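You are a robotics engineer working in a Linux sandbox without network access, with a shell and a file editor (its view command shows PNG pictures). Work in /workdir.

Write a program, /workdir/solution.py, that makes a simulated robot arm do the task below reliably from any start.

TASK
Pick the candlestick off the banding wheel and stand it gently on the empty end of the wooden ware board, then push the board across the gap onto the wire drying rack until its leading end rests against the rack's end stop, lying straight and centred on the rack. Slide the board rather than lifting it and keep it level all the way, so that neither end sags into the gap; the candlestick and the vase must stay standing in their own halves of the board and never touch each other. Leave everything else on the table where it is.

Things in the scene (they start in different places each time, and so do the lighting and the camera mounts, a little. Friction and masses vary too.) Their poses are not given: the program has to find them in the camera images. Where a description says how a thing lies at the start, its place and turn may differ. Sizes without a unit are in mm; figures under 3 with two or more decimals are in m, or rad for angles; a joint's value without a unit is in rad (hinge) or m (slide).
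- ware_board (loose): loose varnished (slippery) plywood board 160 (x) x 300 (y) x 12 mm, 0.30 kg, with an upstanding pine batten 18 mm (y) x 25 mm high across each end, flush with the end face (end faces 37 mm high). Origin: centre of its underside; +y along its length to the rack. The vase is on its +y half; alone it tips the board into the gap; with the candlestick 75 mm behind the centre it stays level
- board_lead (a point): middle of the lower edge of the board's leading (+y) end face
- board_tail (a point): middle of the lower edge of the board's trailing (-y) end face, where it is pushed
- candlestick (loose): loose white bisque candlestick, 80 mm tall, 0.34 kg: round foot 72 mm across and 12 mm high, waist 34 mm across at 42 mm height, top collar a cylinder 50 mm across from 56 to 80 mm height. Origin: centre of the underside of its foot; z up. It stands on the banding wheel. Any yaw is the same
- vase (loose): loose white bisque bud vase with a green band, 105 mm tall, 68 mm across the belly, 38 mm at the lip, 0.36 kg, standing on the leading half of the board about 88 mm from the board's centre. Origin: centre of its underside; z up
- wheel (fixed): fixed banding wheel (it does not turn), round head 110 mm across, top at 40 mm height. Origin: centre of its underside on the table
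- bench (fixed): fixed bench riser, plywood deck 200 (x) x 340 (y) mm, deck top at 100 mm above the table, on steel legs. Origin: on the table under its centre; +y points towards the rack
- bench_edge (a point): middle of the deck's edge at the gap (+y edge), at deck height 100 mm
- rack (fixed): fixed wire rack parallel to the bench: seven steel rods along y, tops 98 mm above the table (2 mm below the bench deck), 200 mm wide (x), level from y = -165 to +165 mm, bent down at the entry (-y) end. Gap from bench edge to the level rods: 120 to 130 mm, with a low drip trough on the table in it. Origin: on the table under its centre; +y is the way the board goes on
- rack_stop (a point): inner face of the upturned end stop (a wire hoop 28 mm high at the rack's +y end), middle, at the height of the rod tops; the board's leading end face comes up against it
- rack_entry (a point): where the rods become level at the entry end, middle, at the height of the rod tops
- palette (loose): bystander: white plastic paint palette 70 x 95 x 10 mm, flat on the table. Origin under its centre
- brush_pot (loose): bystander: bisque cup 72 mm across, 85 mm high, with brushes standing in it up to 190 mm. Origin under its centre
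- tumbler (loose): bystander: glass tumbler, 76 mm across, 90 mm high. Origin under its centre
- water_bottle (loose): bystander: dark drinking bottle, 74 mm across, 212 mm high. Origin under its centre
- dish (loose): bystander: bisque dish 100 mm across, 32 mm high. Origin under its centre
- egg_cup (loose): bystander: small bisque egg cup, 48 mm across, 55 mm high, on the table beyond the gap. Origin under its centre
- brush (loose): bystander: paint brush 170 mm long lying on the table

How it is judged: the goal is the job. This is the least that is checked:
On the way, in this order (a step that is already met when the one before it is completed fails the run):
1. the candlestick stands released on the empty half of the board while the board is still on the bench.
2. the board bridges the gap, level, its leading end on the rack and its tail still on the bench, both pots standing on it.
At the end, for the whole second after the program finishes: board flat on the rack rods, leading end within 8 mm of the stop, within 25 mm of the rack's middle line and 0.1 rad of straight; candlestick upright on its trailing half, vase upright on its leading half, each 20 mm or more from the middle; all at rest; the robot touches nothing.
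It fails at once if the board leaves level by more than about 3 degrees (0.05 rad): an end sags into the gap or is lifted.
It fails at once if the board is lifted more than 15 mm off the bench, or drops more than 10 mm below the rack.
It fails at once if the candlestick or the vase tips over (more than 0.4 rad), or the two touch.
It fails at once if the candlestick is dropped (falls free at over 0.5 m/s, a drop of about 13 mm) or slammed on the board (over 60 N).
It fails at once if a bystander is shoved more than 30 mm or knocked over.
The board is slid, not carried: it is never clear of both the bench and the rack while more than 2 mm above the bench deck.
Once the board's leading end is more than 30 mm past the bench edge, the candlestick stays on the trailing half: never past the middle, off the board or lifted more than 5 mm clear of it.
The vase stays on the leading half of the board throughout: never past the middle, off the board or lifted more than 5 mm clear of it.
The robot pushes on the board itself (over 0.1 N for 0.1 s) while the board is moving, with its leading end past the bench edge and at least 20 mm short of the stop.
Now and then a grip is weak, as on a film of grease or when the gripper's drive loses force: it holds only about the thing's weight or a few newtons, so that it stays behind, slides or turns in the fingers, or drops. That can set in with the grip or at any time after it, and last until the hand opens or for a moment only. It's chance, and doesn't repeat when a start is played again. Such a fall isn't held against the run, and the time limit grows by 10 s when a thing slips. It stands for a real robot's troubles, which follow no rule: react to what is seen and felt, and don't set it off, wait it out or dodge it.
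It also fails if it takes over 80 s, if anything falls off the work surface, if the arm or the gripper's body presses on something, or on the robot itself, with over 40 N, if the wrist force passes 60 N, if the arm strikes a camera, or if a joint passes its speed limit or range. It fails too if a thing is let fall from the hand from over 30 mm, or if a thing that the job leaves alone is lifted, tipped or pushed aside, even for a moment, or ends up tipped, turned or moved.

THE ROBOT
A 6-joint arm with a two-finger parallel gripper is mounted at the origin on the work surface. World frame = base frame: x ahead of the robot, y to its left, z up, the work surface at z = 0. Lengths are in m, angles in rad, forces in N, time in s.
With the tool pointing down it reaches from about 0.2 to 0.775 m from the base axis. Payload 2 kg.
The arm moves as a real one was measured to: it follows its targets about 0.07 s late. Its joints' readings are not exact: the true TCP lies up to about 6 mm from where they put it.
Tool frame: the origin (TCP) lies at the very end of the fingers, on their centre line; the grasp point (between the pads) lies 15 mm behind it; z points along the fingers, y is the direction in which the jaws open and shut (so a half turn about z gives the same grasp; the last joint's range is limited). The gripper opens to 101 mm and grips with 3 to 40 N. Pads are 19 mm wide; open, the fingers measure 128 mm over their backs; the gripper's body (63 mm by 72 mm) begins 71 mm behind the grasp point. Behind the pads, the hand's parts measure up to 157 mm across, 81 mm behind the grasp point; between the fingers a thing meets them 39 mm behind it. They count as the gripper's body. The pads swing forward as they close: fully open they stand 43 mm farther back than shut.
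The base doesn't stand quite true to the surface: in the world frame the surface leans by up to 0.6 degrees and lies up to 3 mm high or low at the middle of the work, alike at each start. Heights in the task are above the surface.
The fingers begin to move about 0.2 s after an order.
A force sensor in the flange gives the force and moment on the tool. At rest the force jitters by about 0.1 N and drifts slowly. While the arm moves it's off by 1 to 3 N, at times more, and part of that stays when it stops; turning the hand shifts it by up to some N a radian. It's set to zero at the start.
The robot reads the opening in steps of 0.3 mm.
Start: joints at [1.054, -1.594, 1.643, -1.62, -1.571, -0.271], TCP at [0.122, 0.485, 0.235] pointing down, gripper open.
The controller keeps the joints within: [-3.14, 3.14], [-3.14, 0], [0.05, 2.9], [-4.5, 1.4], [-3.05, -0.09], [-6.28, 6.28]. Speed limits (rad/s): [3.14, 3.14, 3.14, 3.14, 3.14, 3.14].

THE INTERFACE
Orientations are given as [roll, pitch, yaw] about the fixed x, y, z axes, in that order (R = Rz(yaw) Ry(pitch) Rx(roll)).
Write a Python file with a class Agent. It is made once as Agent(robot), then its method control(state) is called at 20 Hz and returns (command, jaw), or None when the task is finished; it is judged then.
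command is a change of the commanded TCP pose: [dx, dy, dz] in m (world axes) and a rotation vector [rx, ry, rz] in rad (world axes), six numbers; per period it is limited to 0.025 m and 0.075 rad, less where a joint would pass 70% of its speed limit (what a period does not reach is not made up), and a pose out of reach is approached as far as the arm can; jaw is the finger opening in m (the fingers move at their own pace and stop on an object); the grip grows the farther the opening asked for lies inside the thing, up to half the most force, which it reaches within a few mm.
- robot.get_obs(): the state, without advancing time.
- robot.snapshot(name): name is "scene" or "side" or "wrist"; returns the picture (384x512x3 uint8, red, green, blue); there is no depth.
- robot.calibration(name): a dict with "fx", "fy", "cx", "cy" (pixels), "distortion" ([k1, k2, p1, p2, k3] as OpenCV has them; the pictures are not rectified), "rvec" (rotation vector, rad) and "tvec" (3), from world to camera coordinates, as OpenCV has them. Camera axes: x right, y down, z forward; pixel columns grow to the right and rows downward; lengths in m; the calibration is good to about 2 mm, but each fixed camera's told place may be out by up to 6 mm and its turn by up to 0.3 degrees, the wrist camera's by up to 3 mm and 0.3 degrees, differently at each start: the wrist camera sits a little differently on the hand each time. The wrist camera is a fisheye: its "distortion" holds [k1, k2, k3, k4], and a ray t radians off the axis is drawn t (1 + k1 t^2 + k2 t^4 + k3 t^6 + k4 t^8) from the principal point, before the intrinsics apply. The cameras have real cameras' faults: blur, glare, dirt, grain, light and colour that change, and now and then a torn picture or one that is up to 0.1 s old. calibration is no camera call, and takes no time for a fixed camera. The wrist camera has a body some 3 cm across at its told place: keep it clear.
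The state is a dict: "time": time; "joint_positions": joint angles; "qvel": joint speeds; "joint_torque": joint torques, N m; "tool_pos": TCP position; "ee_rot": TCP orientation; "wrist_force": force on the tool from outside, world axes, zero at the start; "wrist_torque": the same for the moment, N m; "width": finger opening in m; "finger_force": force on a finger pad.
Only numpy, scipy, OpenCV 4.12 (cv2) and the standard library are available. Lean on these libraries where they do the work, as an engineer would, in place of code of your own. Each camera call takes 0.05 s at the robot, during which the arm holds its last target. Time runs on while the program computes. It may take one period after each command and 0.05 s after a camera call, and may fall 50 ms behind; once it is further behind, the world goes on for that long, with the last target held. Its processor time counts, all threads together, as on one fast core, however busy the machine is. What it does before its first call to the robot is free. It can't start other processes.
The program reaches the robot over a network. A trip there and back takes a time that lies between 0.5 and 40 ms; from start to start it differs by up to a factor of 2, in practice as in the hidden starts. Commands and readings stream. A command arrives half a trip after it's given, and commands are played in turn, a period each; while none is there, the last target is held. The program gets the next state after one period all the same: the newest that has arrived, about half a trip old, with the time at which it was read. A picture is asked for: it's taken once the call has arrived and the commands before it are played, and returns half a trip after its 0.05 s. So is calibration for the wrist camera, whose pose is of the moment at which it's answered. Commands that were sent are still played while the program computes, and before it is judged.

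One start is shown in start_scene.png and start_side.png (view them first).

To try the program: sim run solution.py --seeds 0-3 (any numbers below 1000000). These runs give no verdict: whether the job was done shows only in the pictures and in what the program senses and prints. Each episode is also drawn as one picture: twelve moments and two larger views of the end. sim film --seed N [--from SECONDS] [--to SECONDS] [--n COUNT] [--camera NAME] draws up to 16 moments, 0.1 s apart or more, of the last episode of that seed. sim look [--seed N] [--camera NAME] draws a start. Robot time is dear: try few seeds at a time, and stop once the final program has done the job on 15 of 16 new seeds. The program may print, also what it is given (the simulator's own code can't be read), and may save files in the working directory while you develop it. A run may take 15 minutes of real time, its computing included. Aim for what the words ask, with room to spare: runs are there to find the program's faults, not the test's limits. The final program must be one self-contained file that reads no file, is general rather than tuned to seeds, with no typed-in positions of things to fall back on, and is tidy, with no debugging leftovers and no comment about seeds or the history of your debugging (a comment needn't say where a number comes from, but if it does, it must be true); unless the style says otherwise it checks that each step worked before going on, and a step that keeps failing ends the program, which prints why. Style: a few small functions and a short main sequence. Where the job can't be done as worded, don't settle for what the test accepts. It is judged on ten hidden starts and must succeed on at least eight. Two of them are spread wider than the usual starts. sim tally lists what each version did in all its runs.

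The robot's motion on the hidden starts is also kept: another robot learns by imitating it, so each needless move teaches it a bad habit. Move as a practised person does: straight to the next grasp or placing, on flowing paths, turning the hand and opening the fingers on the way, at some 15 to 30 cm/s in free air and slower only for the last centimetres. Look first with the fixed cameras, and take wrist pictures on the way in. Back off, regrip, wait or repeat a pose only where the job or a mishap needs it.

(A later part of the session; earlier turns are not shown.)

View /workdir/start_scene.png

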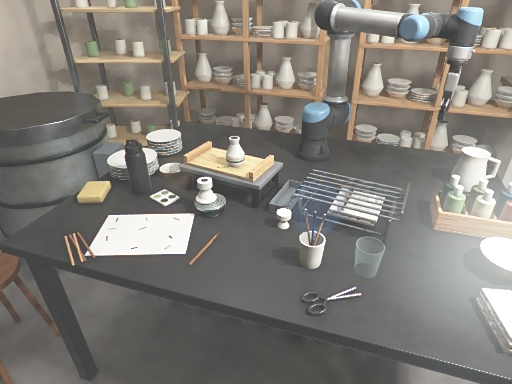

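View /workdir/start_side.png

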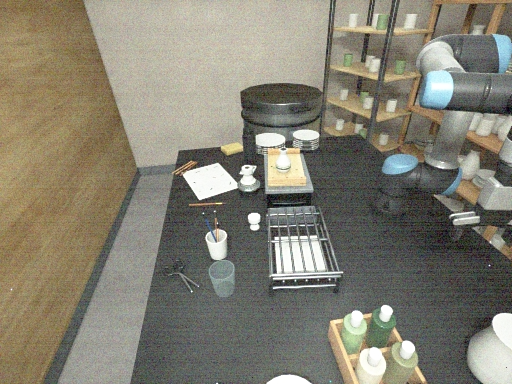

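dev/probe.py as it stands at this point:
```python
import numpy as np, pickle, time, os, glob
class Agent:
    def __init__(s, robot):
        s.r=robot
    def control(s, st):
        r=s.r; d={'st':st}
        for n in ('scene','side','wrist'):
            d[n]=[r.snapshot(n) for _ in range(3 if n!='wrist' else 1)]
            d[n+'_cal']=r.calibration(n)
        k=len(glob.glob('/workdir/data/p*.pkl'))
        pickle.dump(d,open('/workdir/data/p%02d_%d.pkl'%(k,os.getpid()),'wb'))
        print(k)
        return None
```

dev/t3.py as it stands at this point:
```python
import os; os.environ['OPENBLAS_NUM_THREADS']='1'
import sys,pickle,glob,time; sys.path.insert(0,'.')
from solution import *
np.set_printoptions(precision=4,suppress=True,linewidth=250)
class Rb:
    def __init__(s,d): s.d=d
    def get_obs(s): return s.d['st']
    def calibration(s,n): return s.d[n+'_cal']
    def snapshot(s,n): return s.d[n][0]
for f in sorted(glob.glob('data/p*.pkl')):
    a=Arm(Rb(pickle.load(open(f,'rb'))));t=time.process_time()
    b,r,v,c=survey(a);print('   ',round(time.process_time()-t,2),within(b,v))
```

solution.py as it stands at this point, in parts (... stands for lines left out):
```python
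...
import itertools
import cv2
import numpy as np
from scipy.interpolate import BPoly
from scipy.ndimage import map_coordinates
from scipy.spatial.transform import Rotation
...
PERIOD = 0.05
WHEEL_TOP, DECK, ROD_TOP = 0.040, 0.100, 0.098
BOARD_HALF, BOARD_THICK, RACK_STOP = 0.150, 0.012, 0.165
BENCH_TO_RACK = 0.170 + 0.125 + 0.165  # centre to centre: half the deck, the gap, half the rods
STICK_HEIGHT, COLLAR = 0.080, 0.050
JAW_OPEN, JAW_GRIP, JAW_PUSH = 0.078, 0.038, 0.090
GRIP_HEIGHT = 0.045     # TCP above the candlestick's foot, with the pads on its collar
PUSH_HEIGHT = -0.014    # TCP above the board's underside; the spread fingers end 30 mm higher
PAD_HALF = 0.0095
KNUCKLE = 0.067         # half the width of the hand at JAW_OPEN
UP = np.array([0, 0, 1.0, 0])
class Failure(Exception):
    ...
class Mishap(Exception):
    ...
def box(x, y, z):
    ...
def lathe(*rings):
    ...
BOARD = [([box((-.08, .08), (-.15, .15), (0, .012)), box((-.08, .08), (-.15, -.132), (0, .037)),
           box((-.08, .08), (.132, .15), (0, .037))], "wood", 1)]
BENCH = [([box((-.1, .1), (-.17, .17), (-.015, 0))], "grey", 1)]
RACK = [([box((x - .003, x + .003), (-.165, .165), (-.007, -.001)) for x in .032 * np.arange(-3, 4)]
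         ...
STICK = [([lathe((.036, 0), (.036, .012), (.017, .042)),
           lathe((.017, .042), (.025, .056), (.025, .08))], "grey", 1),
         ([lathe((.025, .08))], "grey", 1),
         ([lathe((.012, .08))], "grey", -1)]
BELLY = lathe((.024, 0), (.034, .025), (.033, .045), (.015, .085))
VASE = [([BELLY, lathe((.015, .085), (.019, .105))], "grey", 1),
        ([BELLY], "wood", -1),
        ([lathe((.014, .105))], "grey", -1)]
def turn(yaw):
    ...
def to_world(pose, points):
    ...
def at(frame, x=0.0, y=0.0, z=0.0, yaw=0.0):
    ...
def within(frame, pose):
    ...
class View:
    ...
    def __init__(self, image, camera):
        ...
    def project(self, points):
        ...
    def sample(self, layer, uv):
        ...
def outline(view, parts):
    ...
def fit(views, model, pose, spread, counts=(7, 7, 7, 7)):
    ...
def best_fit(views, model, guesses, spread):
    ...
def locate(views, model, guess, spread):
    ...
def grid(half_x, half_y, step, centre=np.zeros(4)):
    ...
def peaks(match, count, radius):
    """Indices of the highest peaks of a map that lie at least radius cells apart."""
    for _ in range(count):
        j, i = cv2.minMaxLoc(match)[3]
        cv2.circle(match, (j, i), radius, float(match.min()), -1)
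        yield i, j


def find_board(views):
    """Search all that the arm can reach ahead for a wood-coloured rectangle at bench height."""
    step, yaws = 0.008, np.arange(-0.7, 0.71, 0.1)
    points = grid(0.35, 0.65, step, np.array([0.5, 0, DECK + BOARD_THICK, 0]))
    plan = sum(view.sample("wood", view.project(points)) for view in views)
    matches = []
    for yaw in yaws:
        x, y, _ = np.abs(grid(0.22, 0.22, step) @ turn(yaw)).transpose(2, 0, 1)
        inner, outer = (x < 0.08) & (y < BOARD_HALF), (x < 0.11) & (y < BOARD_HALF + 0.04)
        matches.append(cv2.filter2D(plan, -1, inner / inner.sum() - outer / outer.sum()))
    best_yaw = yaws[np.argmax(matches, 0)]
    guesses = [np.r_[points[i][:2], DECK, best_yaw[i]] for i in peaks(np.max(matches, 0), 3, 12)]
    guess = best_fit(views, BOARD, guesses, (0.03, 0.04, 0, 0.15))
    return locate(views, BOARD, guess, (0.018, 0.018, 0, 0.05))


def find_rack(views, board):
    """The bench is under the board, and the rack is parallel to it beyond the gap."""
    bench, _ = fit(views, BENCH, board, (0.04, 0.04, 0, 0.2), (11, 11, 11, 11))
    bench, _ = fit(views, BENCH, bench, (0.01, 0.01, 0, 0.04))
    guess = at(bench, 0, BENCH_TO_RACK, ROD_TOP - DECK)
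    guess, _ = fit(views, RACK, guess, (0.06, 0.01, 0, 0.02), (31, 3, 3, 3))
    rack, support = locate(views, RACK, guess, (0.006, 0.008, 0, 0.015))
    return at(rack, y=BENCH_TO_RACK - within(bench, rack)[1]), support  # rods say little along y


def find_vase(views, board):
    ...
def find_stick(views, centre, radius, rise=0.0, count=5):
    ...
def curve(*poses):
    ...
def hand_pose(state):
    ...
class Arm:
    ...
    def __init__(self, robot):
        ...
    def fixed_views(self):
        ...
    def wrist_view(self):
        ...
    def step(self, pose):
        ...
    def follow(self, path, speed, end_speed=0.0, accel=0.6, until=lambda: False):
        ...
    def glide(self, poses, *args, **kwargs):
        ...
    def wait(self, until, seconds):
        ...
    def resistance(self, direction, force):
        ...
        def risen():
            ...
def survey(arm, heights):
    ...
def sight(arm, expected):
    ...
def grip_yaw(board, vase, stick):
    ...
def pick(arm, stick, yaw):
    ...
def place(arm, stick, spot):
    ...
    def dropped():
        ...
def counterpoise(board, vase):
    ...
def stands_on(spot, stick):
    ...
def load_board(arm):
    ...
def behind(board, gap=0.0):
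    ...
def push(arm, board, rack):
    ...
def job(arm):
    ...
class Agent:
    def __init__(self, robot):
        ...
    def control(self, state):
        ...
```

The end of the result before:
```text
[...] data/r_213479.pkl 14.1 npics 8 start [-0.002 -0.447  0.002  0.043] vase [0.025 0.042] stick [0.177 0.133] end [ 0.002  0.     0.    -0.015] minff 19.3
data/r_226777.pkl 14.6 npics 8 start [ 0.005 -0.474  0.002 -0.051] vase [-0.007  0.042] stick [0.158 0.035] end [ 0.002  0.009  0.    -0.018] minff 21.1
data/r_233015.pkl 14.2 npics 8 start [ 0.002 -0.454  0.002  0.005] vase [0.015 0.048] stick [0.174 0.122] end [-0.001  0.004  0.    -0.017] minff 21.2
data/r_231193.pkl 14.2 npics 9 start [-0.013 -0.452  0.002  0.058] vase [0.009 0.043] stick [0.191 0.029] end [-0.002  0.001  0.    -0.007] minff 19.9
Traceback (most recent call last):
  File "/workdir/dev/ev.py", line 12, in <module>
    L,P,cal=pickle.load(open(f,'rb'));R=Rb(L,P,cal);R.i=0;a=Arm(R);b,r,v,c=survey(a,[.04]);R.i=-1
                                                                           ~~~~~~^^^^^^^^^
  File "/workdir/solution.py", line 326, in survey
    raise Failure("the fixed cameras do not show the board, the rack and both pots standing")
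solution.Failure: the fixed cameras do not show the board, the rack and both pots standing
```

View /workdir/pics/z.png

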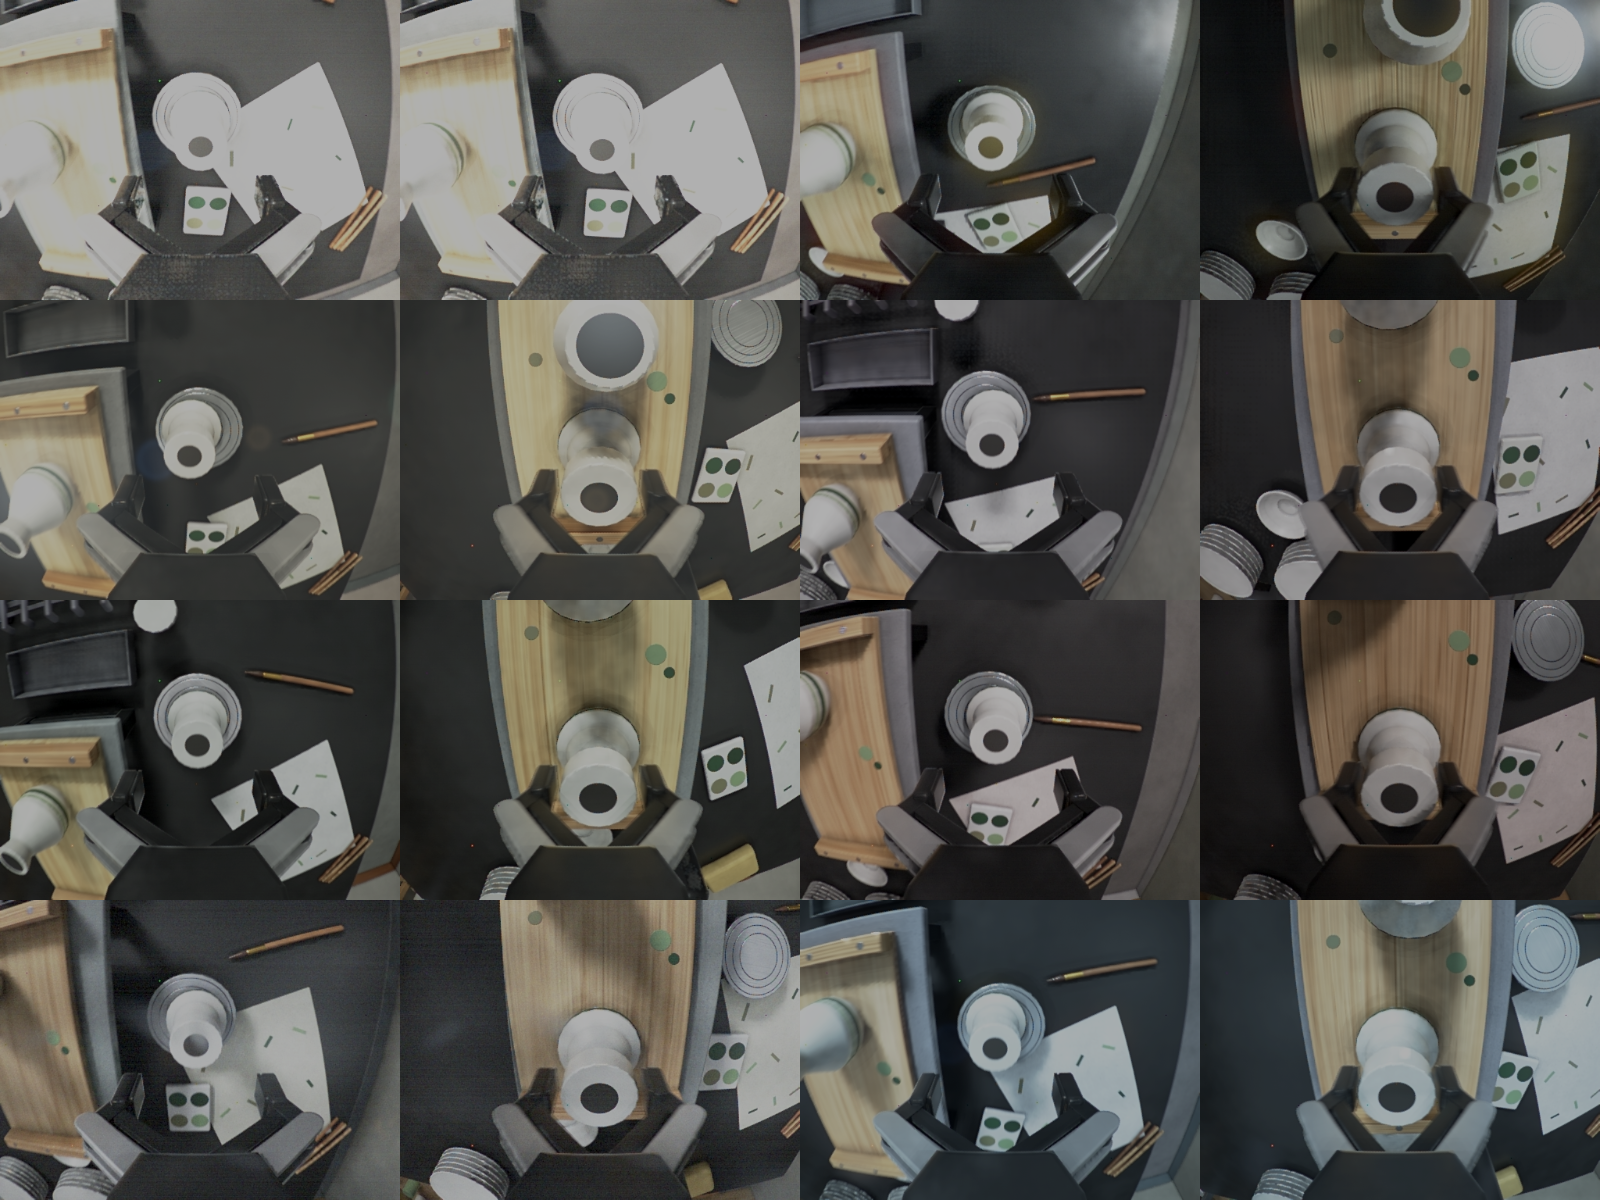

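```bash
cd /workdir; ls -t data/r_* | head -3; cat > dev/t5.py <<'E'
import sys,pickle,glob,os; sys.path.insert(0,'.')
from solution import *
np.set_printoptions(precision=3,suppress=True,linewidth=250)
def draw(im,view,items,k=3):
    o=cv2.resize(im[:,:,::-1],None,fx=k,fy=k,interpolation=cv2.INTER_CUBIC)
    for model,pose in items:
        for parts,l,s in model:
            p,n=outline(view,[to_world(pose,q) for q in parts])
            for u in view.project(p): cv2.circle(o,tuple(np.round((u+.5)*k-.5).astype(int)),1,(0,0,255),-1)
    return o
L,P,cal=pickle.load(open(sys.argv[1],'rb'));print(L[-1][0]['time'],[(p[0],round(p[2]['time'],2)) for p in P])
o=[]
for k in map(int,sys.argv[2:]):
    V=[View(p[1],dict(cal[p[0]])) for p in P[k:k+2]]
    b,s=find_board(V)
    for view in V:
        seen,ss = fit([view], BOARD, b, (0.015, 0.015, 0, 0.03)); print(seen-b,ss)
        view.camera["tvec"] = view.camera["tvec"] + view.rot @ (seen - b)[:3]
    r,v=find_rack(V,b),find_vase(V,b);c=max([find_stick(V,at(b,z=z-.1),.34) for z in (0,.04,.112)],key=lambda x:x[1]);print(b,s,r,v,c)
    it=[(BOARD,b),(RACK,r[0]),(VASE,v[0]),(STICK,c[0])]
    o.append(np.hstack([draw(P[k][1],V[0],it)[300:900,350:1350],draw(P[k+1][1],V[1],it)[350:950,550:1150]]))
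cv2.imwrite('pics/z.png',np.vstack(o))
E
python dev/t5.py $(ls -t data/r_* | head -1) 0 2
```

View /workdir/pics/z.png

```text
data/r_210511.pkl
data/r_231193.pkl
data/r_233015.pkl
0.0083 [('scene', 0.07), ('side', 0.13), ('scene', 0.2), ('side', 0.27), ('scene', 0.33), ('side', 0.39), ('scene', 0.46), ('side', 0.53)]
[ 0.002 -0.005  0.    -0.056] 0.2205994427204132
[-0.     0.022  0.     0.056] 0.27182745933532715
[ 0.54  -0.29   0.1   -0.575] 0.23862909525632858 (array([ 0.573,  0.169,  0.098, -0.287]), np.float64(0.1806352511048317)) (array([ 0.604, -0.277,  0.112, -0.575]), 0.14002490043640137) (array([ 0.684, -0.191,  0.04 , -0.575]), np.float64(0.38827334344387054))
[ 0.003 -0.004  0.    -0.056] 0.22487427294254303
[-0.001  0.017  0.     0.055] 0.26474878191947937
[ 0.541 -0.29   0.1   -0.577] 0.23293586820363998 (array([ 0.623,  0.158,  0.098, -0.399]), np.float64(0.16287153214216232)) (array([ 0.601, -0.28 ,  0.112, -0.577]), 0.1293652206659317) (array([ 0.683, -0.191,  0.04 , -0.577]), np.float64(0.3933866173028946))
```

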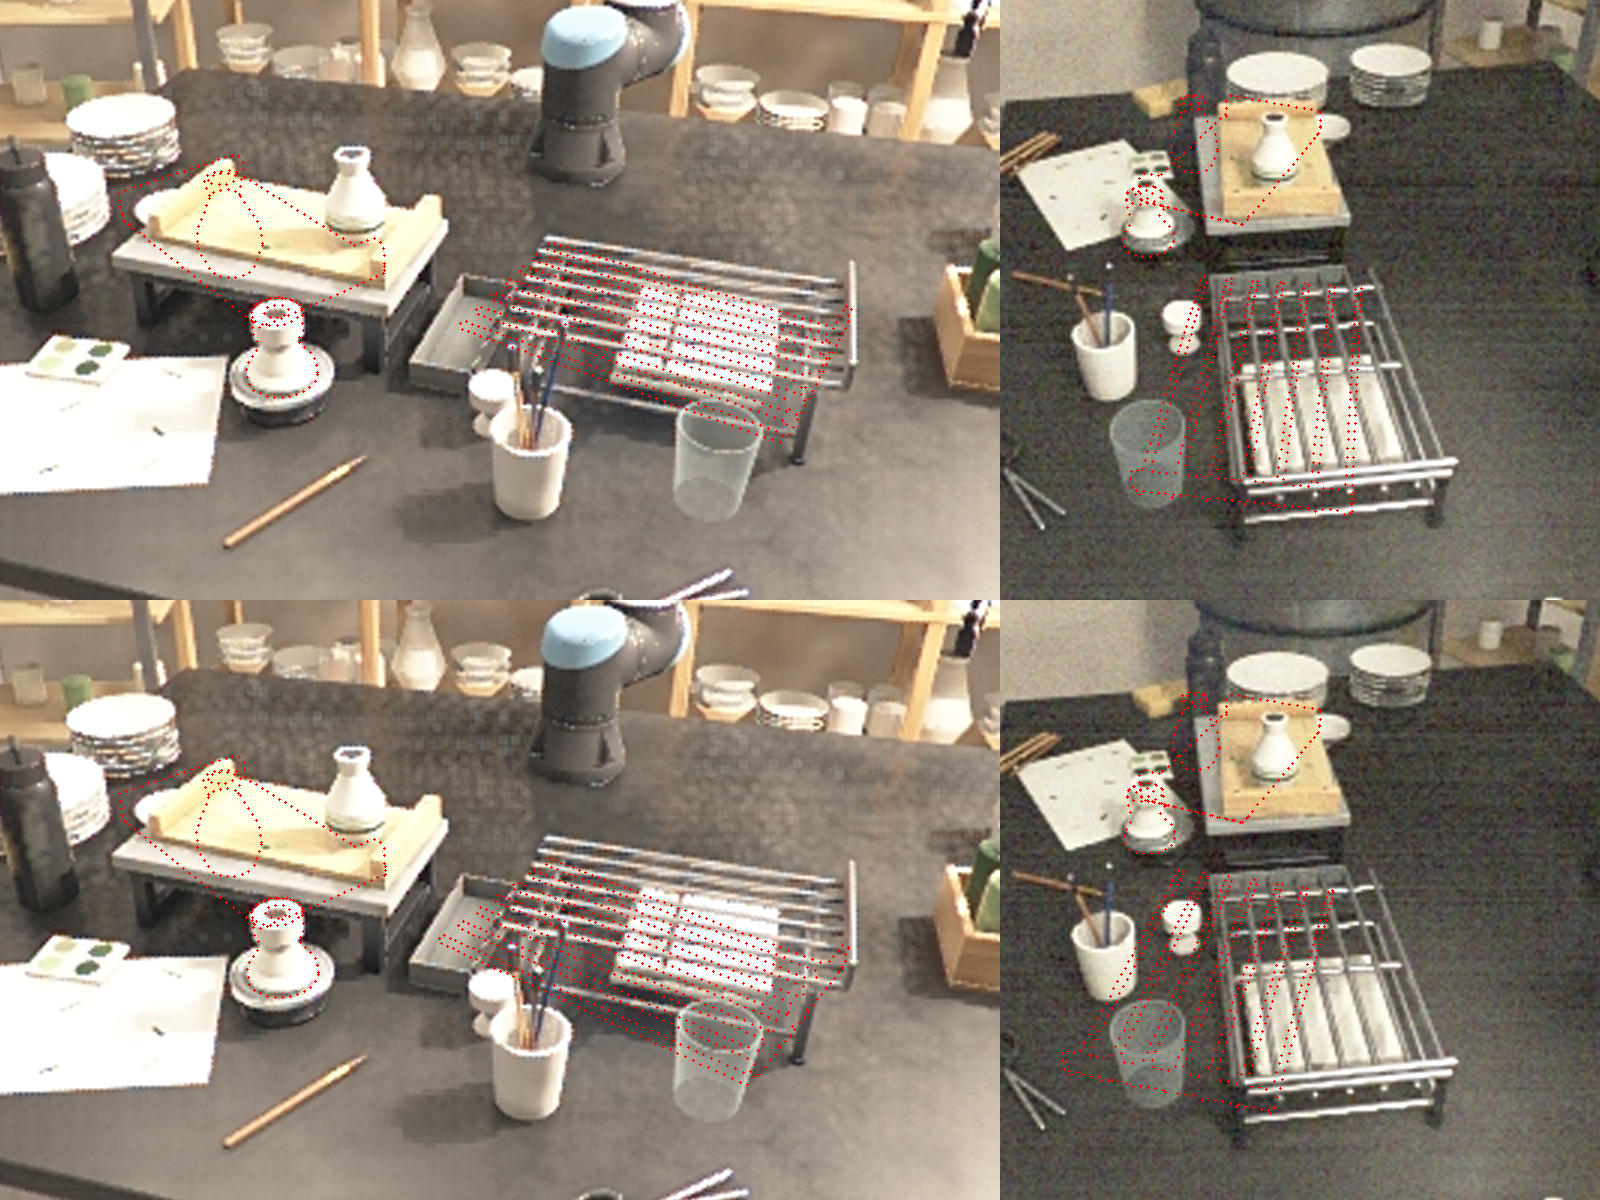

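```bash
cd /workdir; cat > dev/probe.py <<'E'
import pickle
class Agent:
    def __init__(s, robot): s.r=robot
    def control(s, st):
        d={'st':st}
        for n in ('scene','side','wrist'): d[n+'_cal']=s.r.calibration(n)
        for n in ('scene','side'): d[n]=[s.r.snapshot(n)]
        pickle.dump(d,open('/workdir/data/pq%d.pkl'%int(abs(d['scene_cal']['tvec'][0])*1e6),'wb'))
E
sim run dev/probe.py --seeds 100-139 > /dev/null; python - <<'E'
import pickle
for f in '210511 231193 233015 213479'.split():
    L,P,cal=pickle.load(open(f'data/r_{f}.pkl','rb'))
    pickle.dump({'st':L[0][0],'scene':[P[0][1]],'side':[P[1][1]],**{k+'_cal':v for k,v in cal.items()}},open(f'data/pr{f}.pkl','wb'))
E
cat > dev/t3.py <<'E'
import os; os.environ['OPENBLAS_NUM_THREADS']='1'
import sys,pickle,glob,time; sys.path.insert(0,'.')
import solution; from solution import *
solution.print=lambda *a:None
np.set_printoptions(precision=3,suppress=True,linewidth=250,sign=' ',floatmode='fixed')
class Rb:
    def __init__(s,d): s.d=d
    def get_obs(s): return s.d['st']
    def calibration(s,n): return s.d[n+'_cal']
    def snapshot(s,n): return s.d[n][0]
bad=[]
for f in sorted(glob.glob('data/p*.pkl')):
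    a=Arm(Rb(pickle.load(open(f,'rb'))));t=time.process_time()
    V=a.fixed_views();b,s=find_board(V)
    for view in V:
        seen,ss = fit([view], BOARD, b, (0.015, 0.015, 0, 0.03))
        view.camera["tvec"] = view.camera["tvec"] + view.rot @ (seen - b)[:3]
    r,v,c=find_rack(V,b),find_vase(V,b),find_stick(V,at(b,z=-.06),.34)
    print(f[5:14],'%.2f'%(time.process_time()-t),b[[0,1,3]],within(r[0],b)[[0,1,3]],within(b,v[0])[:2],within(b,c[0])[:2],np.array([s,r[1],v[1],c[1]]),'BAD' if s<.42 or r[1]<.3 or v[1]<.3 or c[1]<.4 else '')
    if s<.42: 
        p=grid(.35,.65,.003,np.array([.5,0,.112,0]));bad.append(np.hstack([x.sample('wood',x.project(p)) for x in V]+[sum(x.sample('grey',x.project(p)) for x in V)/2.5]))
if bad: cv2.imwrite('pics/z.png',(np.vstack(bad).clip(0,1)*255).astype('u1'))
E
python dev/t3.py
```

View /workdir/pics/z.png

```text
p00_1109. 0.25 [ 0.466 -0.256 -0.213] [ 0.003 -0.476 -0.050] [-0.006  0.044] [ 0.159  0.036] [ 0.606  0.357  0.372  0.528] 
p01_1110. 0.22 [ 0.527 -0.175  0.157] [-0.006 -0.455 -0.013] [ 0.018  0.054] [ 0.189  0.052] [ 0.613  0.494  0.387  0.545] 
p02_1828. 0.21 [ 0.447 -0.167 -0.129] [-0.004 -0.453  0.010] [ 0.006  0.042] [ 0.167  0.079] [ 0.599  0.370  0.386  0.566] 
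p03_1833. 0.20 [ 0.504 -0.164 -0.027] [ 0.004 -0.449  0.048] [-0.005  0.078] [ 0.192  0.026] [ 0.515  0.394  0.365  0.400] BAD
p04_1831. 0.19 [ 0.415 -0.256 -0.156] [-0.004 -0.453 -0.012] [-0.001  0.067] [ 0.183  0.143] [ 0.638  0.351  0.395  0.583] 
p05_1830. 0.20 [ 0.512 -0.286  0.087] [ 0.002 -0.458  0.054] [-0.005  0.066] [ 0.185  0.140] [ 0.612  0.337  0.420  0.505] 
p06_2992. 0.19 [ 0.448 -0.256  0.002] [-0.030 -0.446  0.024] [-0.030  0.081] [ 0.202 -0.000] [ 0.572  0.389  0.359  0.508] 
p07_3270. 0.20 [ 0.462 -0.230 -0.088] [-0.007 -0.462 -0.000] [ 0.008  0.061] [ 0.173  0.032] [ 0.596  0.343  0.388  0.501] 
p08_3276. 0.19 [ 0.546 -0.210  0.148] [-0.016 -0.453  0.038] [ 0.025  0.082] [ 0.186  0.120] [ 0.602  0.390  0.410  0.552] 
p09_3273. 0.24 [ 0.441 -0.242  0.090] [-0.015 -0.468 -0.016] [ 0.015  0.026] [ 0.185  0.030] [ 0.526  0.383  0.373  0.541] 
p10_4169. 0.26 [ 0.495 -0.245 -0.070] [-0.002 -0.453  0.040] [ 0.008  0.055] [ 0.178  0.115] [ 0.609  0.325  0.372  0.514] 
p11_4759. 0.20 [ 0.461 -0.242 -0.117] [-0.009 -0.467 -0.006] [-0.005  0.075] [ 0.177  0.155] [ 0.615  0.423  0.431  0.521] 
p12_4756. 0.21 [ 0.426 -0.281 -0.130] [ 0.010 -0.466  0.036] [-0.005  0.056] [ 0.184  0.035] [ 0.607  0.379  0.426  0.584] 
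p13_4763. 0.21 [ 0.451 -0.186 -0.098] [-0.008 -0.464 -0.018] [ 0.011  0.033] [ 0.188  0.141] [ 0.618  0.434  0.415  0.566] 
pq193440. 0.21 [ 0.462 -0.203 -0.177] [ 0.008 -0.467 -0.061] [ 0.006  0.061] [ 0.172  0.021] [ 0.549  0.372  0.407  0.532] 
pq196668. 0.18 [ 0.452 -0.262  0.046] [-0.011 -0.464 -0.053] [-0.029  0.059] [ 0.182  0.026] [ 0.584  0.321  0.392  0.529] 
pq198278. 0.19 [ 0.431 -0.178 -0.161] [-0.002 -0.459 -0.002] [ 0.009  0.079] [ 0.198  0.157] [ 0.603  0.429  0.364  0.606] 
pq199406. 0.20 [ 0.446 -0.167  0.163] [-0.019 -0.452 -0.051] [ 0.022  0.080] [ 0.191  0.050] [ 0.622  0.449  0.462  0.546] 
pq199424. 0.19 [ 0.465 -0.227 -0.095] [ 0.011 -0.467  0.013] [-0.003  0.075] [ 0.155  0.018] [ 0.601  0.306  0.411  0.529] 
pq210636. 0.19 [ 0.468 -0.207 -0.007] [ 0.005 -0.454  0.055] [-0.025  0.070] [ 0.184  0.004] [ 0.486  0.390  0.312  0.472] 
pq216470. 0.20 [ 0.548 -0.110  0.131] [ 0.013 -0.450 -0.032] [ 0.022  0.053] [ 0.167  0.085] [ 0.624  0.450  0.427  0.589] 
pq218846. 0.20 [ 0.491 -0.229  0.093] [-0.006 -0.447 -0.045] [ 0.029  0.055] [ 0.165 -0.002] [ 0.582  0.363  0.430  0.535] 
pq219543. 0.19 [ 0.520 -0.261  0.134] [ 0.016 -0.462 -0.019] [ 0.022  0.046] [ 0.164  0.097] [ 0.642  0.542  0.395  0.498] 
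pq221795. 0.20 [ 0.512 -0.200  0.021] [-0.011 -0.467  0.016] [-0.001  0.092] [ 0.197  0.140] [ 0.495  0.378  0.325  0.465] 
pq223051. 0.20 [ 0.508 -0.123  0.108] [-0.015 -0.449 -0.042] [-0.017  0.034] [ 0.196  0.093] [ 0.577  0.414  0.376  0.593] 
pq223451. 0.19 [ 0.494 -0.246  0.135] [ 0.005 -0.470  0.018] [-0.031  0.070] [ 0.177  0.055] [ 0.578  0.349  0.376  0.528] 
pq226116. 0.20 [ 0.479 -0.206  0.132] [-0.012 -0.464 -0.032] [-0.025  0.074] [ 0.165  0.171] [ 0.512  0.357  0.326  0.571] 
pq226519. 0.19 [ 0.486 -0.283  0.130] [-0.004 -0.469  0.044] [-0.000  0.087] [ 0.176  0.133] [ 0.571  0.411  0.443  0.544] 
pq228741. 0.18 [ 0.440 -0.263 -0.033] [ 0.001 -0.470 -0.004] [-0.010  0.066] [ 0.164  0.069] [ 0.578  0.367  0.340  0.523] 
pq230878. 0.20 [ 0.499 -0.277  0.179] [-0.020 -0.457  0.032] [ 0.010  0.072] [ 0.202  0.083] [ 0.591  0.343  0.408  0.539] 
pq232839. 0.19 [ 0.440 -0.248 -0.003] [-0.019 -0.449  0.042] [-0.001  0.026] [ 0.196 -0.005] [ 0.598  0.408  0.426  0.547] 
pq235469. 0.20 [ 0.431 -0.216  0.079] [-0.004 -0.470  0.035] [ 0.003  0.088] [ 0.192  0.018] [ 0.589  0.375  0.382  0.568] 
pq236821. 0.20 [ 0.444 -0.319  0.043] [-0.005 -0.468 -0.019] [ 0.019  0.059] [ 0.182  0.034] [ 0.610  0.368  0.388  0.529] 
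pq238327. 0.20 [ 0.424 -0.174 -0.138] [ 0.009 -0.450 -0.012] [-0.011  0.023] [ 0.178  0.024] [ 0.540  0.377  0.353  0.507] 
pq239549. 0.19 [ 0.465 -0.198 -0.066] [ 0.005 -0.471 -0.066] [ 0.019  0.024] [ 0.133  0.056] [ 0.609  0.430  0.366  0.551] 
pq240818. 0.20 [ 0.505 -0.213  0.095] [ 0.008 -0.466 -0.008] [ 0.010  0.066] [ 0.168  0.043] [ 0.587  0.401  0.384  0.474] 
pq241609. 0.20 [ 0.489 -0.230 -0.023] [-0.015 -0.460  0.024] [ 0.016  0.029] [ 0.208  0.140] [ 0.535  0.380  0.371  0.475] 
pq242562. 0.19 [ 0.504 -0.209  0.046] [-0.001 -0.474  0.000] [ 0.003  0.070] [ 0.192  0.071] [ 0.623  0.403  0.369  0.544] 
pq242622. 0.20 [ 0.420 -0.175 -0.180] [-0.018 -0.449 -0.030] [ 0.029  0.085] [ 0.168  0.122] [ 0.604  0.352  0.389  0.587] 
pq243688. 0.20 [ 0.523 -0.160  0.146] [-0.015 -0.473  0.052] [-0.016  0.079] [ 0.204  0.152] [ 0.571  0.457  0.335  0.615] 
pq245393. 0.19 [ 0.506 -0.147 -0.062] [ 0.012 -0.452 -0.039] [ 0.035  0.025] [ 0.181  0.142] [ 0.569  0.374  0.345  0.566] 
pq245841. 0.20 [ 0.465 -0.149  0.038] [ 0.011 -0.460  0.003] [ 0.029  0.025] [ 0.169  0.053] [ 0.530  0.350  0.361  0.540] 
pq246113. 0.19 [ 0.489 -0.164  0.148] [-0.008 -0.460 -0.029] [ 0.002  0.063] [ 0.180  0.154] [ 0.541  0.404  0.324  0.576] 
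pq246514. 0.20 [ 0.493 -0.222 -0.093] [-0.002 -0.469  0.007] [ 0.025  0.076] [ 0.169  0.099] [ 0.570  0.341  0.356  0.429] 
pq246956. 0.20 [ 0.474 -0.222  0.042] [ 0.009 -0.461 -0.010] [-0.002  0.069] [ 0.168  0.149] [ 0.594  0.453  0.395  0.581] 
pq247099. 0.20 [ 0.484 -0.217  0.033] [-0.009 -0.456  0.004] [ 0.018  0.087] [ 0.199  0.117] [ 0.588  0.380  0.361  0.560] 
pq251071. 0.20 [ 0.434 -0.191 -0.171] [-0.004 -0.450 -0.057] [ 0.012  0.077] [ 0.177  0.004] [ 0.618  0.416  0.351  0.567] 
pq251974. 0.20 [ 0.458 -0.238 -0.093] [-0.001 -0.470 -0.046] [-0.007  0.025] [ 0.160  0.112] [ 0.606  0.400  0.361  0.521] 
pq252099. 0.20 [ 0.487 -0.180 -0.030] [ 0.003 -0.468  0.025] [-0.015  0.071] [ 0.187  0.014] [ 0.619  0.374  0.415  0.462] 
pq255319. 0.19 [ 0.467 -0.133  0.607] [ 0.012 -0.444  0.158] [-0.029  0.053] [ 0.157 -0.011] [ 0.187  0.087  0.222  0.403] BAD
pq256299. 0.20 [ 0.516 -0.160  0.112] [-0.017 -0.461  0.052] [ 0.002  0.040] [ 0.216  0.080] [ 0.574  0.363  0.388  0.513] 
pq262232. 0.13 [ 0.541  0.587 -0.001] [ 0.058 -0.446  0.036] [-0.030  0.035] [-0.029 -0.238] [ 0.292  0.000  0.000  0.272] BAD
pq268980. 0.19 [ 0.485 -0.199 -0.137] [-0.017 -0.457 -0.023] [-0.004  0.084] [ 0.201  0.005] [ 0.560  0.401  0.346  0.403] 
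pq274099. 0.21 [ 0.476 -0.234 -0.169] [ 0.016 -0.454  0.001] [-0.000  0.042] [ 0.155  0.031] [ 0.611  0.394  0.400  0.517] 
pr210511. 0.19 [ 0.540 -0.290 -0.575] [ 0.098 -0.450 -0.287] [ 0.046  0.046] [ 0.067  0.162] [ 0.239  0.181  0.140  0.388] BAD
pr213479. 0.20 [ 0.461 -0.180 -0.111] [-0.002 -0.447  0.043] [ 0.025  0.042] [ 0.177  0.133] [ 0.592  0.441  0.390  0.570] 
pr231193. 0.19 [ 0.446 -0.206  0.013] [-0.013 -0.452  0.058] [ 0.009  0.043] [ 0.191  0.029] [ 0.582  0.392  0.393  0.483] 
pr233015. 0.19 [ 0.498 -0.259  0.142] [ 0.002 -0.454  0.005] [ 0.015  0.048] [ 0.174  0.122] [ 0.531  0.427  0.395  0.503]
```

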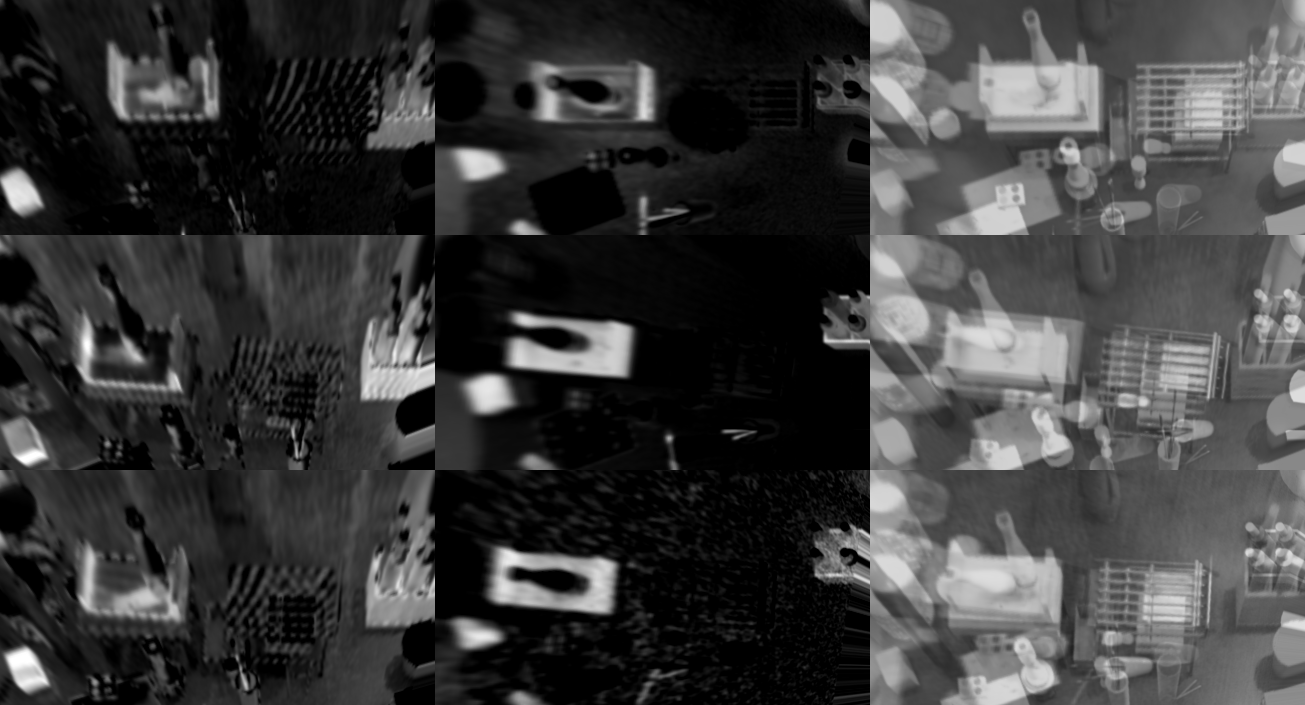

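```bash
cd /workdir; python - <<'E'
s=open('solution.py').read()
a=s.index('def find_board');b=s.index('def find_rack')
s=s[:a]+'''def find_board(views):
    """Search all that the arm can reach ahead for the rim of a wood-coloured rectangle."""
    step, yaws = 0.008, np.arange(-0.7, 0.71, 0.1)
    points = grid(0.35, 0.65, step, np.array([0.5, 0, DECK + BOARD_THICK, 0]))
    plan = sum(view.sample("wood", view.project(points)) for view in views)
    matches = []
    for yaw in yaws:
        x, y, _ = np.abs(grid(0.22, 0.22, step) @ turn(yaw)).transpose(2, 0, 1)
        outside = np.maximum(x - 0.08, y - BOARD_HALF - 0.02)
        rim, around = np.abs(outside + 0.015) < 0.015, np.abs(outside - 0.02) < 0.015
        matches.append(cv2.filter2D(plan, -1, rim / rim.sum() - around / around.sum(),
                                    borderType=cv2.BORDER_REPLICATE))
    best_yaw = yaws[np.argmax(matches, 0)]
    guesses = [np.r_[points[i][:2], DECK, best_yaw[i]] for i in peaks(np.max(matches, 0), 5, 5)]
    guess = best_fit(views, BOARD, guesses, (0.03, 0.04, 0, 0.15))
    return locate(views, BOARD, guess, (0.018, 0.018, 0, 0.05))


'''+s[b:]
open('solution.py','w').write(s)
E
cat > dev/t6.py <<'E'
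exec(open('dev/t3.py').read().split('bad=[]')[0])
bf=solution.best_fit
def spy(v,m,g,s):
    spy.g=g;spy.s=[fit(v,m,x,s)[1] for x in g];return bf(v,m,g,s)
solution.best_fit=spy
E=[]
for f in sorted(glob.glob('data/p*.pkl')):
    d=pickle.load(open(f,'rb'));V=Arm(Rb(d)).fixed_views();b,s=find_board(V);k=np.argmax(spy.s);e=(spy.g[k]-b)[[0,1,3]];E.append(e)
    p=[fit([v],BOARD,b,(.015,.015,0,.04)) for v in V]
    if k or s<.52 or (abs(e)>(.015,.025,.08)).any() or abs(p[0][0][3]-p[1][0][3])>.025: print(f,k,e,np.array(spy.s),round(s,2),[x[1] for x in p],p[0][0]-p[1][0])
print(np.mean(E,0),np.abs(E).max(0))
E
python dev/t6.py; python dev/t3.py | grep -E "BAD|255319|262232|210511"
```

```text
data/p03_1833.pkl 0 [ 0.003 -0.011 -0.075] [ 0.486  0.472  0.262  0.424  0.428] 0.52 [0.5824460387229919, 0.4443168342113495] [-0.001 -0.011  0.000  0.006]
data/pq210636.pkl 0 [ 0.007 -0.009  0.009] [ 0.473  0.404  0.394  0.330  0.425] 0.49 [0.5033127665519714, 0.46558845043182373] [-0.003  0.005  0.000  0.000]
data/pq221795.pkl 0 [-0.004 -0.015 -0.018] [ 0.390  0.379  0.370  0.245  0.350] 0.49 [0.32921072840690613, 0.6697266697883606] [ 0.012  0.012  0.000  0.002]
data/pq226116.pkl 0 [ 0.005 -0.002 -0.035] [ 0.498  0.448  0.305  0.369  0.430] 0.51 [0.5245406627655029, 0.5036026835441589] [-0.005 -0.005  0.000  0.017]
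data/pq246514.pkl 0 [-0.001 -0.018 -0.003] [ 0.499  0.481  0.451  0.219  0.226] 0.57 [0.47603660821914673, 0.6618683338165283] [ 0.005  0.017  0.000  0.030]
data/pq255319.pkl 0 [ 0.001 -0.007 -0.008] [ 0.424  0.292  0.341  0.106  0.099] 0.48 [0.47436898946762085, 0.4857313632965088] [-0.013 -0.009  0.000 -0.004]
data/pq262232.pkl 0 [-0.002 -0.012 -0.024] [ 0.429  0.395  0.185  0.316  0.214] 0.46 [0.28881338238716125, 0.6351869106292725] [ 0.006  0.007  0.000  0.019]
data/pr210511.pkl 0 [-0.004 -0.011 -0.007] [ 0.476  0.430  0.439  0.218  0.201] 0.52 [0.38064104318618774, 0.6570960879325867] [ 0.005  0.007  0.000  0.005]
[ 0.001 -0.011 -0.013] [ 0.009  0.021  0.076]
pq255319. 0.25 [ 0.419 -0.153  0.008] [-0.009 -0.467  0.000] [ 0.010  0.046] [ 0.189  0.097] [ 0.479  0.401  0.293  0.566] BAD
pq262232. 0.27 [ 0.486 -0.228 -0.076] [ 0.006 -0.451  0.023] [-0.010  0.011] [ 0.185  0.118] [ 0.464  0.355  0.318  0.425] 
pr210511. 0.21 [ 0.488 -0.253 -0.093] [-0.010 -0.446 -0.054] [ 0.004  0.074] [ 0.190  0.075] [ 0.517  0.330  0.346  0.439]
```

```bash
cd /workdir; cat > dev/t7.py <<'E'
exec(open('dev/t3.py').read().split('bad=[]')[0])
exec('def draw'+open('dev/t5.py').read().split('def draw')[1].split('L,P,cal')[0])
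o=[]
for f in sys.argv[1:]:
    d=pickle.load(open(f'data/{f}.pkl','rb'));a=Arm(Rb(d));b,r,v,c=survey(a,[.04]);V=a.fixed_views();print(within(b,v),within(b,c))
    it=[(BOARD,b),(VASE,v),(STICK,c)];row=[]
    for k,n in enumerate(('scene','side')):
        u,w=(V[k].project(at(b,.06)[:3])*5).astype(int);W=400 if k==0 else 300
        row.append(draw(d[n][0],V[k],it,5)[w-220:w+200,u-W:u+W])
    o.append(np.hstack(row))
cv2.imwrite('pics/z.png',np.vstack(o))
E
python dev/t7.py pq262232 pq221795 pq255319 pq239549
```

View /workdir/pics/z.png

```text
[-0.010  0.011  0.012  0.000] [ 0.185  0.118 -0.060  0.000]
[-0.002  0.090  0.012  0.000] [ 0.197  0.139 -0.060  0.000]
[ 0.010  0.046  0.012  0.000] [ 0.189  0.097 -0.060  0.000]
[ 0.021  0.025  0.012  0.000] [ 0.134  0.057 -0.060  0.000]
```

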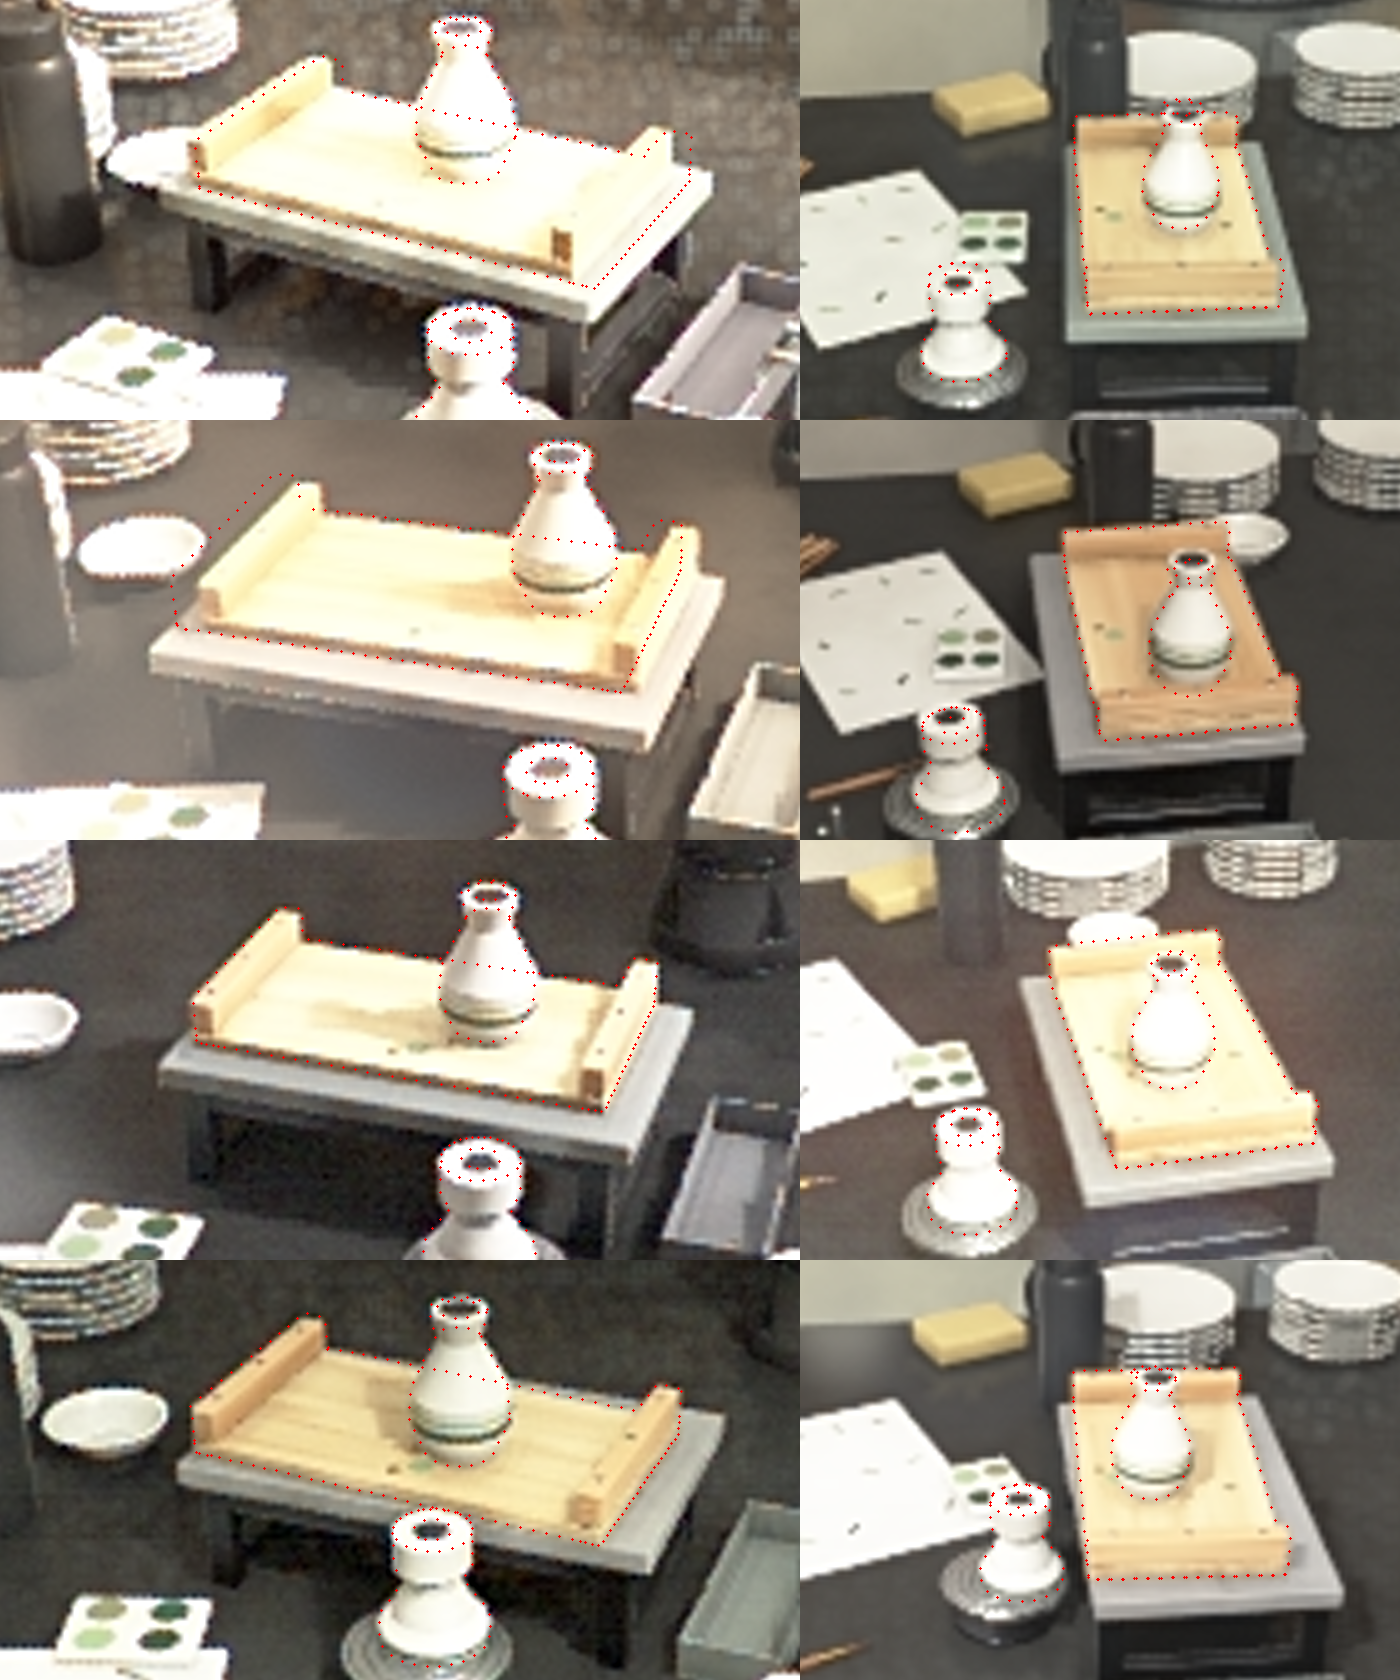

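```bash
cd /workdir; cat > dev/t8.py <<'E'
exec(open('dev/t3.py').read().split('bad=[]')[0])
D=[pickle.load(open(f,'rb')) for f in sorted(glob.glob('data/p*.pkl'))]
B0=solution.BOARD; init0=View.__init__
def mk(wr,gain):
    def init(self,image,camera):
        init0(self,image,camera)
        rgb = cv2.GaussianBlur(image.astype(np.float32), (0, 0), 0.7) + 1
        middle = rgb[100::3, 100:-100:3].reshape(-1, 3)
        light = middle[middle[:, 2] >= np.percentile(middle[:, 2], 90)]
        tint = float(np.median((wr*light[:, 0] + (1-wr)*light[:, 1]) / light[:, 2]))
        r,g,b = cv2.split(rgb / np.median(light[:, 1]))
        self.layers['wood']=np.clip(gain*(wr*r+(1-wr)*g-tint*b),0,1)
    return init
for wr,gain,grey in ((.5,3,0),(.5,3,1),(0,4,0),(0,4,1),(.2,4,1),(-.3,5,1)):
    View.__init__=mk(wr,gain); B=B0+[(B0[0][0],'grey',1)]*grey; solution.BOARD=B
    E=[]
    for d in D:
        V=Arm(Rb(d)).fixed_views();b,s=find_board(V);e=[]
        for v in V:
            q,_=fit([v],B,b,(.015,.015,0,.03)); va,_=find_vase([v],q); e.append(np.r_[within(q,va)[:2],q[3]])
        E.append(np.r_[e[0]-e[1],s])
    E=np.array(E);print(wr,gain,grey,'mean',E.mean(0)*1000,'sd',E.std(0)*1000,'max',np.abs(E-E.mean(0)).max(0)*1000,'mins',E[:,3].min(), np.sort(np.abs(E[:,1]-np.median(E[:,1])))[-4:]*1000)
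E
python dev/t8.py
```

```text
0.5 3 0 mean [   3.061    4.770    6.298  578.390] sd [  5.825  11.123   9.524  40.845] max [  16.306   39.004   28.086  114.652] mins 0.46373753249645233 [ 33.802  35.719  38.829  41.784]
0.5 3 1 mean [   7.566    3.319    6.430  487.506] sd [  5.435  11.539   8.139  32.447] max [ 11.594  36.783  21.950  79.929] mins 0.40757763385772705 [ 36.018  37.167  39.553  40.059]
0 4 0 mean [   4.920    6.767    9.441  585.094] sd [  5.798  13.506  11.962  32.243] max [  14.478   42.886   27.905  115.890] mins 0.4692036956548691 [ 39.290  41.272  42.300  47.110]
0 4 1 mean [   9.100    5.432    8.573  491.854] sd [  5.765  14.024   8.578  29.250] max [ 15.971  42.004  22.675  78.532] mins 0.4133216440677643 [ 39.627  40.008  42.867  46.878]
0.2 4 1 mean [   8.120    3.765    7.966  504.122] sd [  5.541  11.522   7.990  30.364] max [ 11.481  37.454  20.878  83.806] mins 0.4203156679868698 [ 36.574  37.140  38.519  40.421]
-0.3 5 1 mean [  10.329    6.411    7.578  492.780] sd [  5.651  15.348   8.051  29.460] max [ 15.916  42.332  20.934  67.033] mins 0.42574645578861237 [ 40.730  42.827  45.520  47.645]
```

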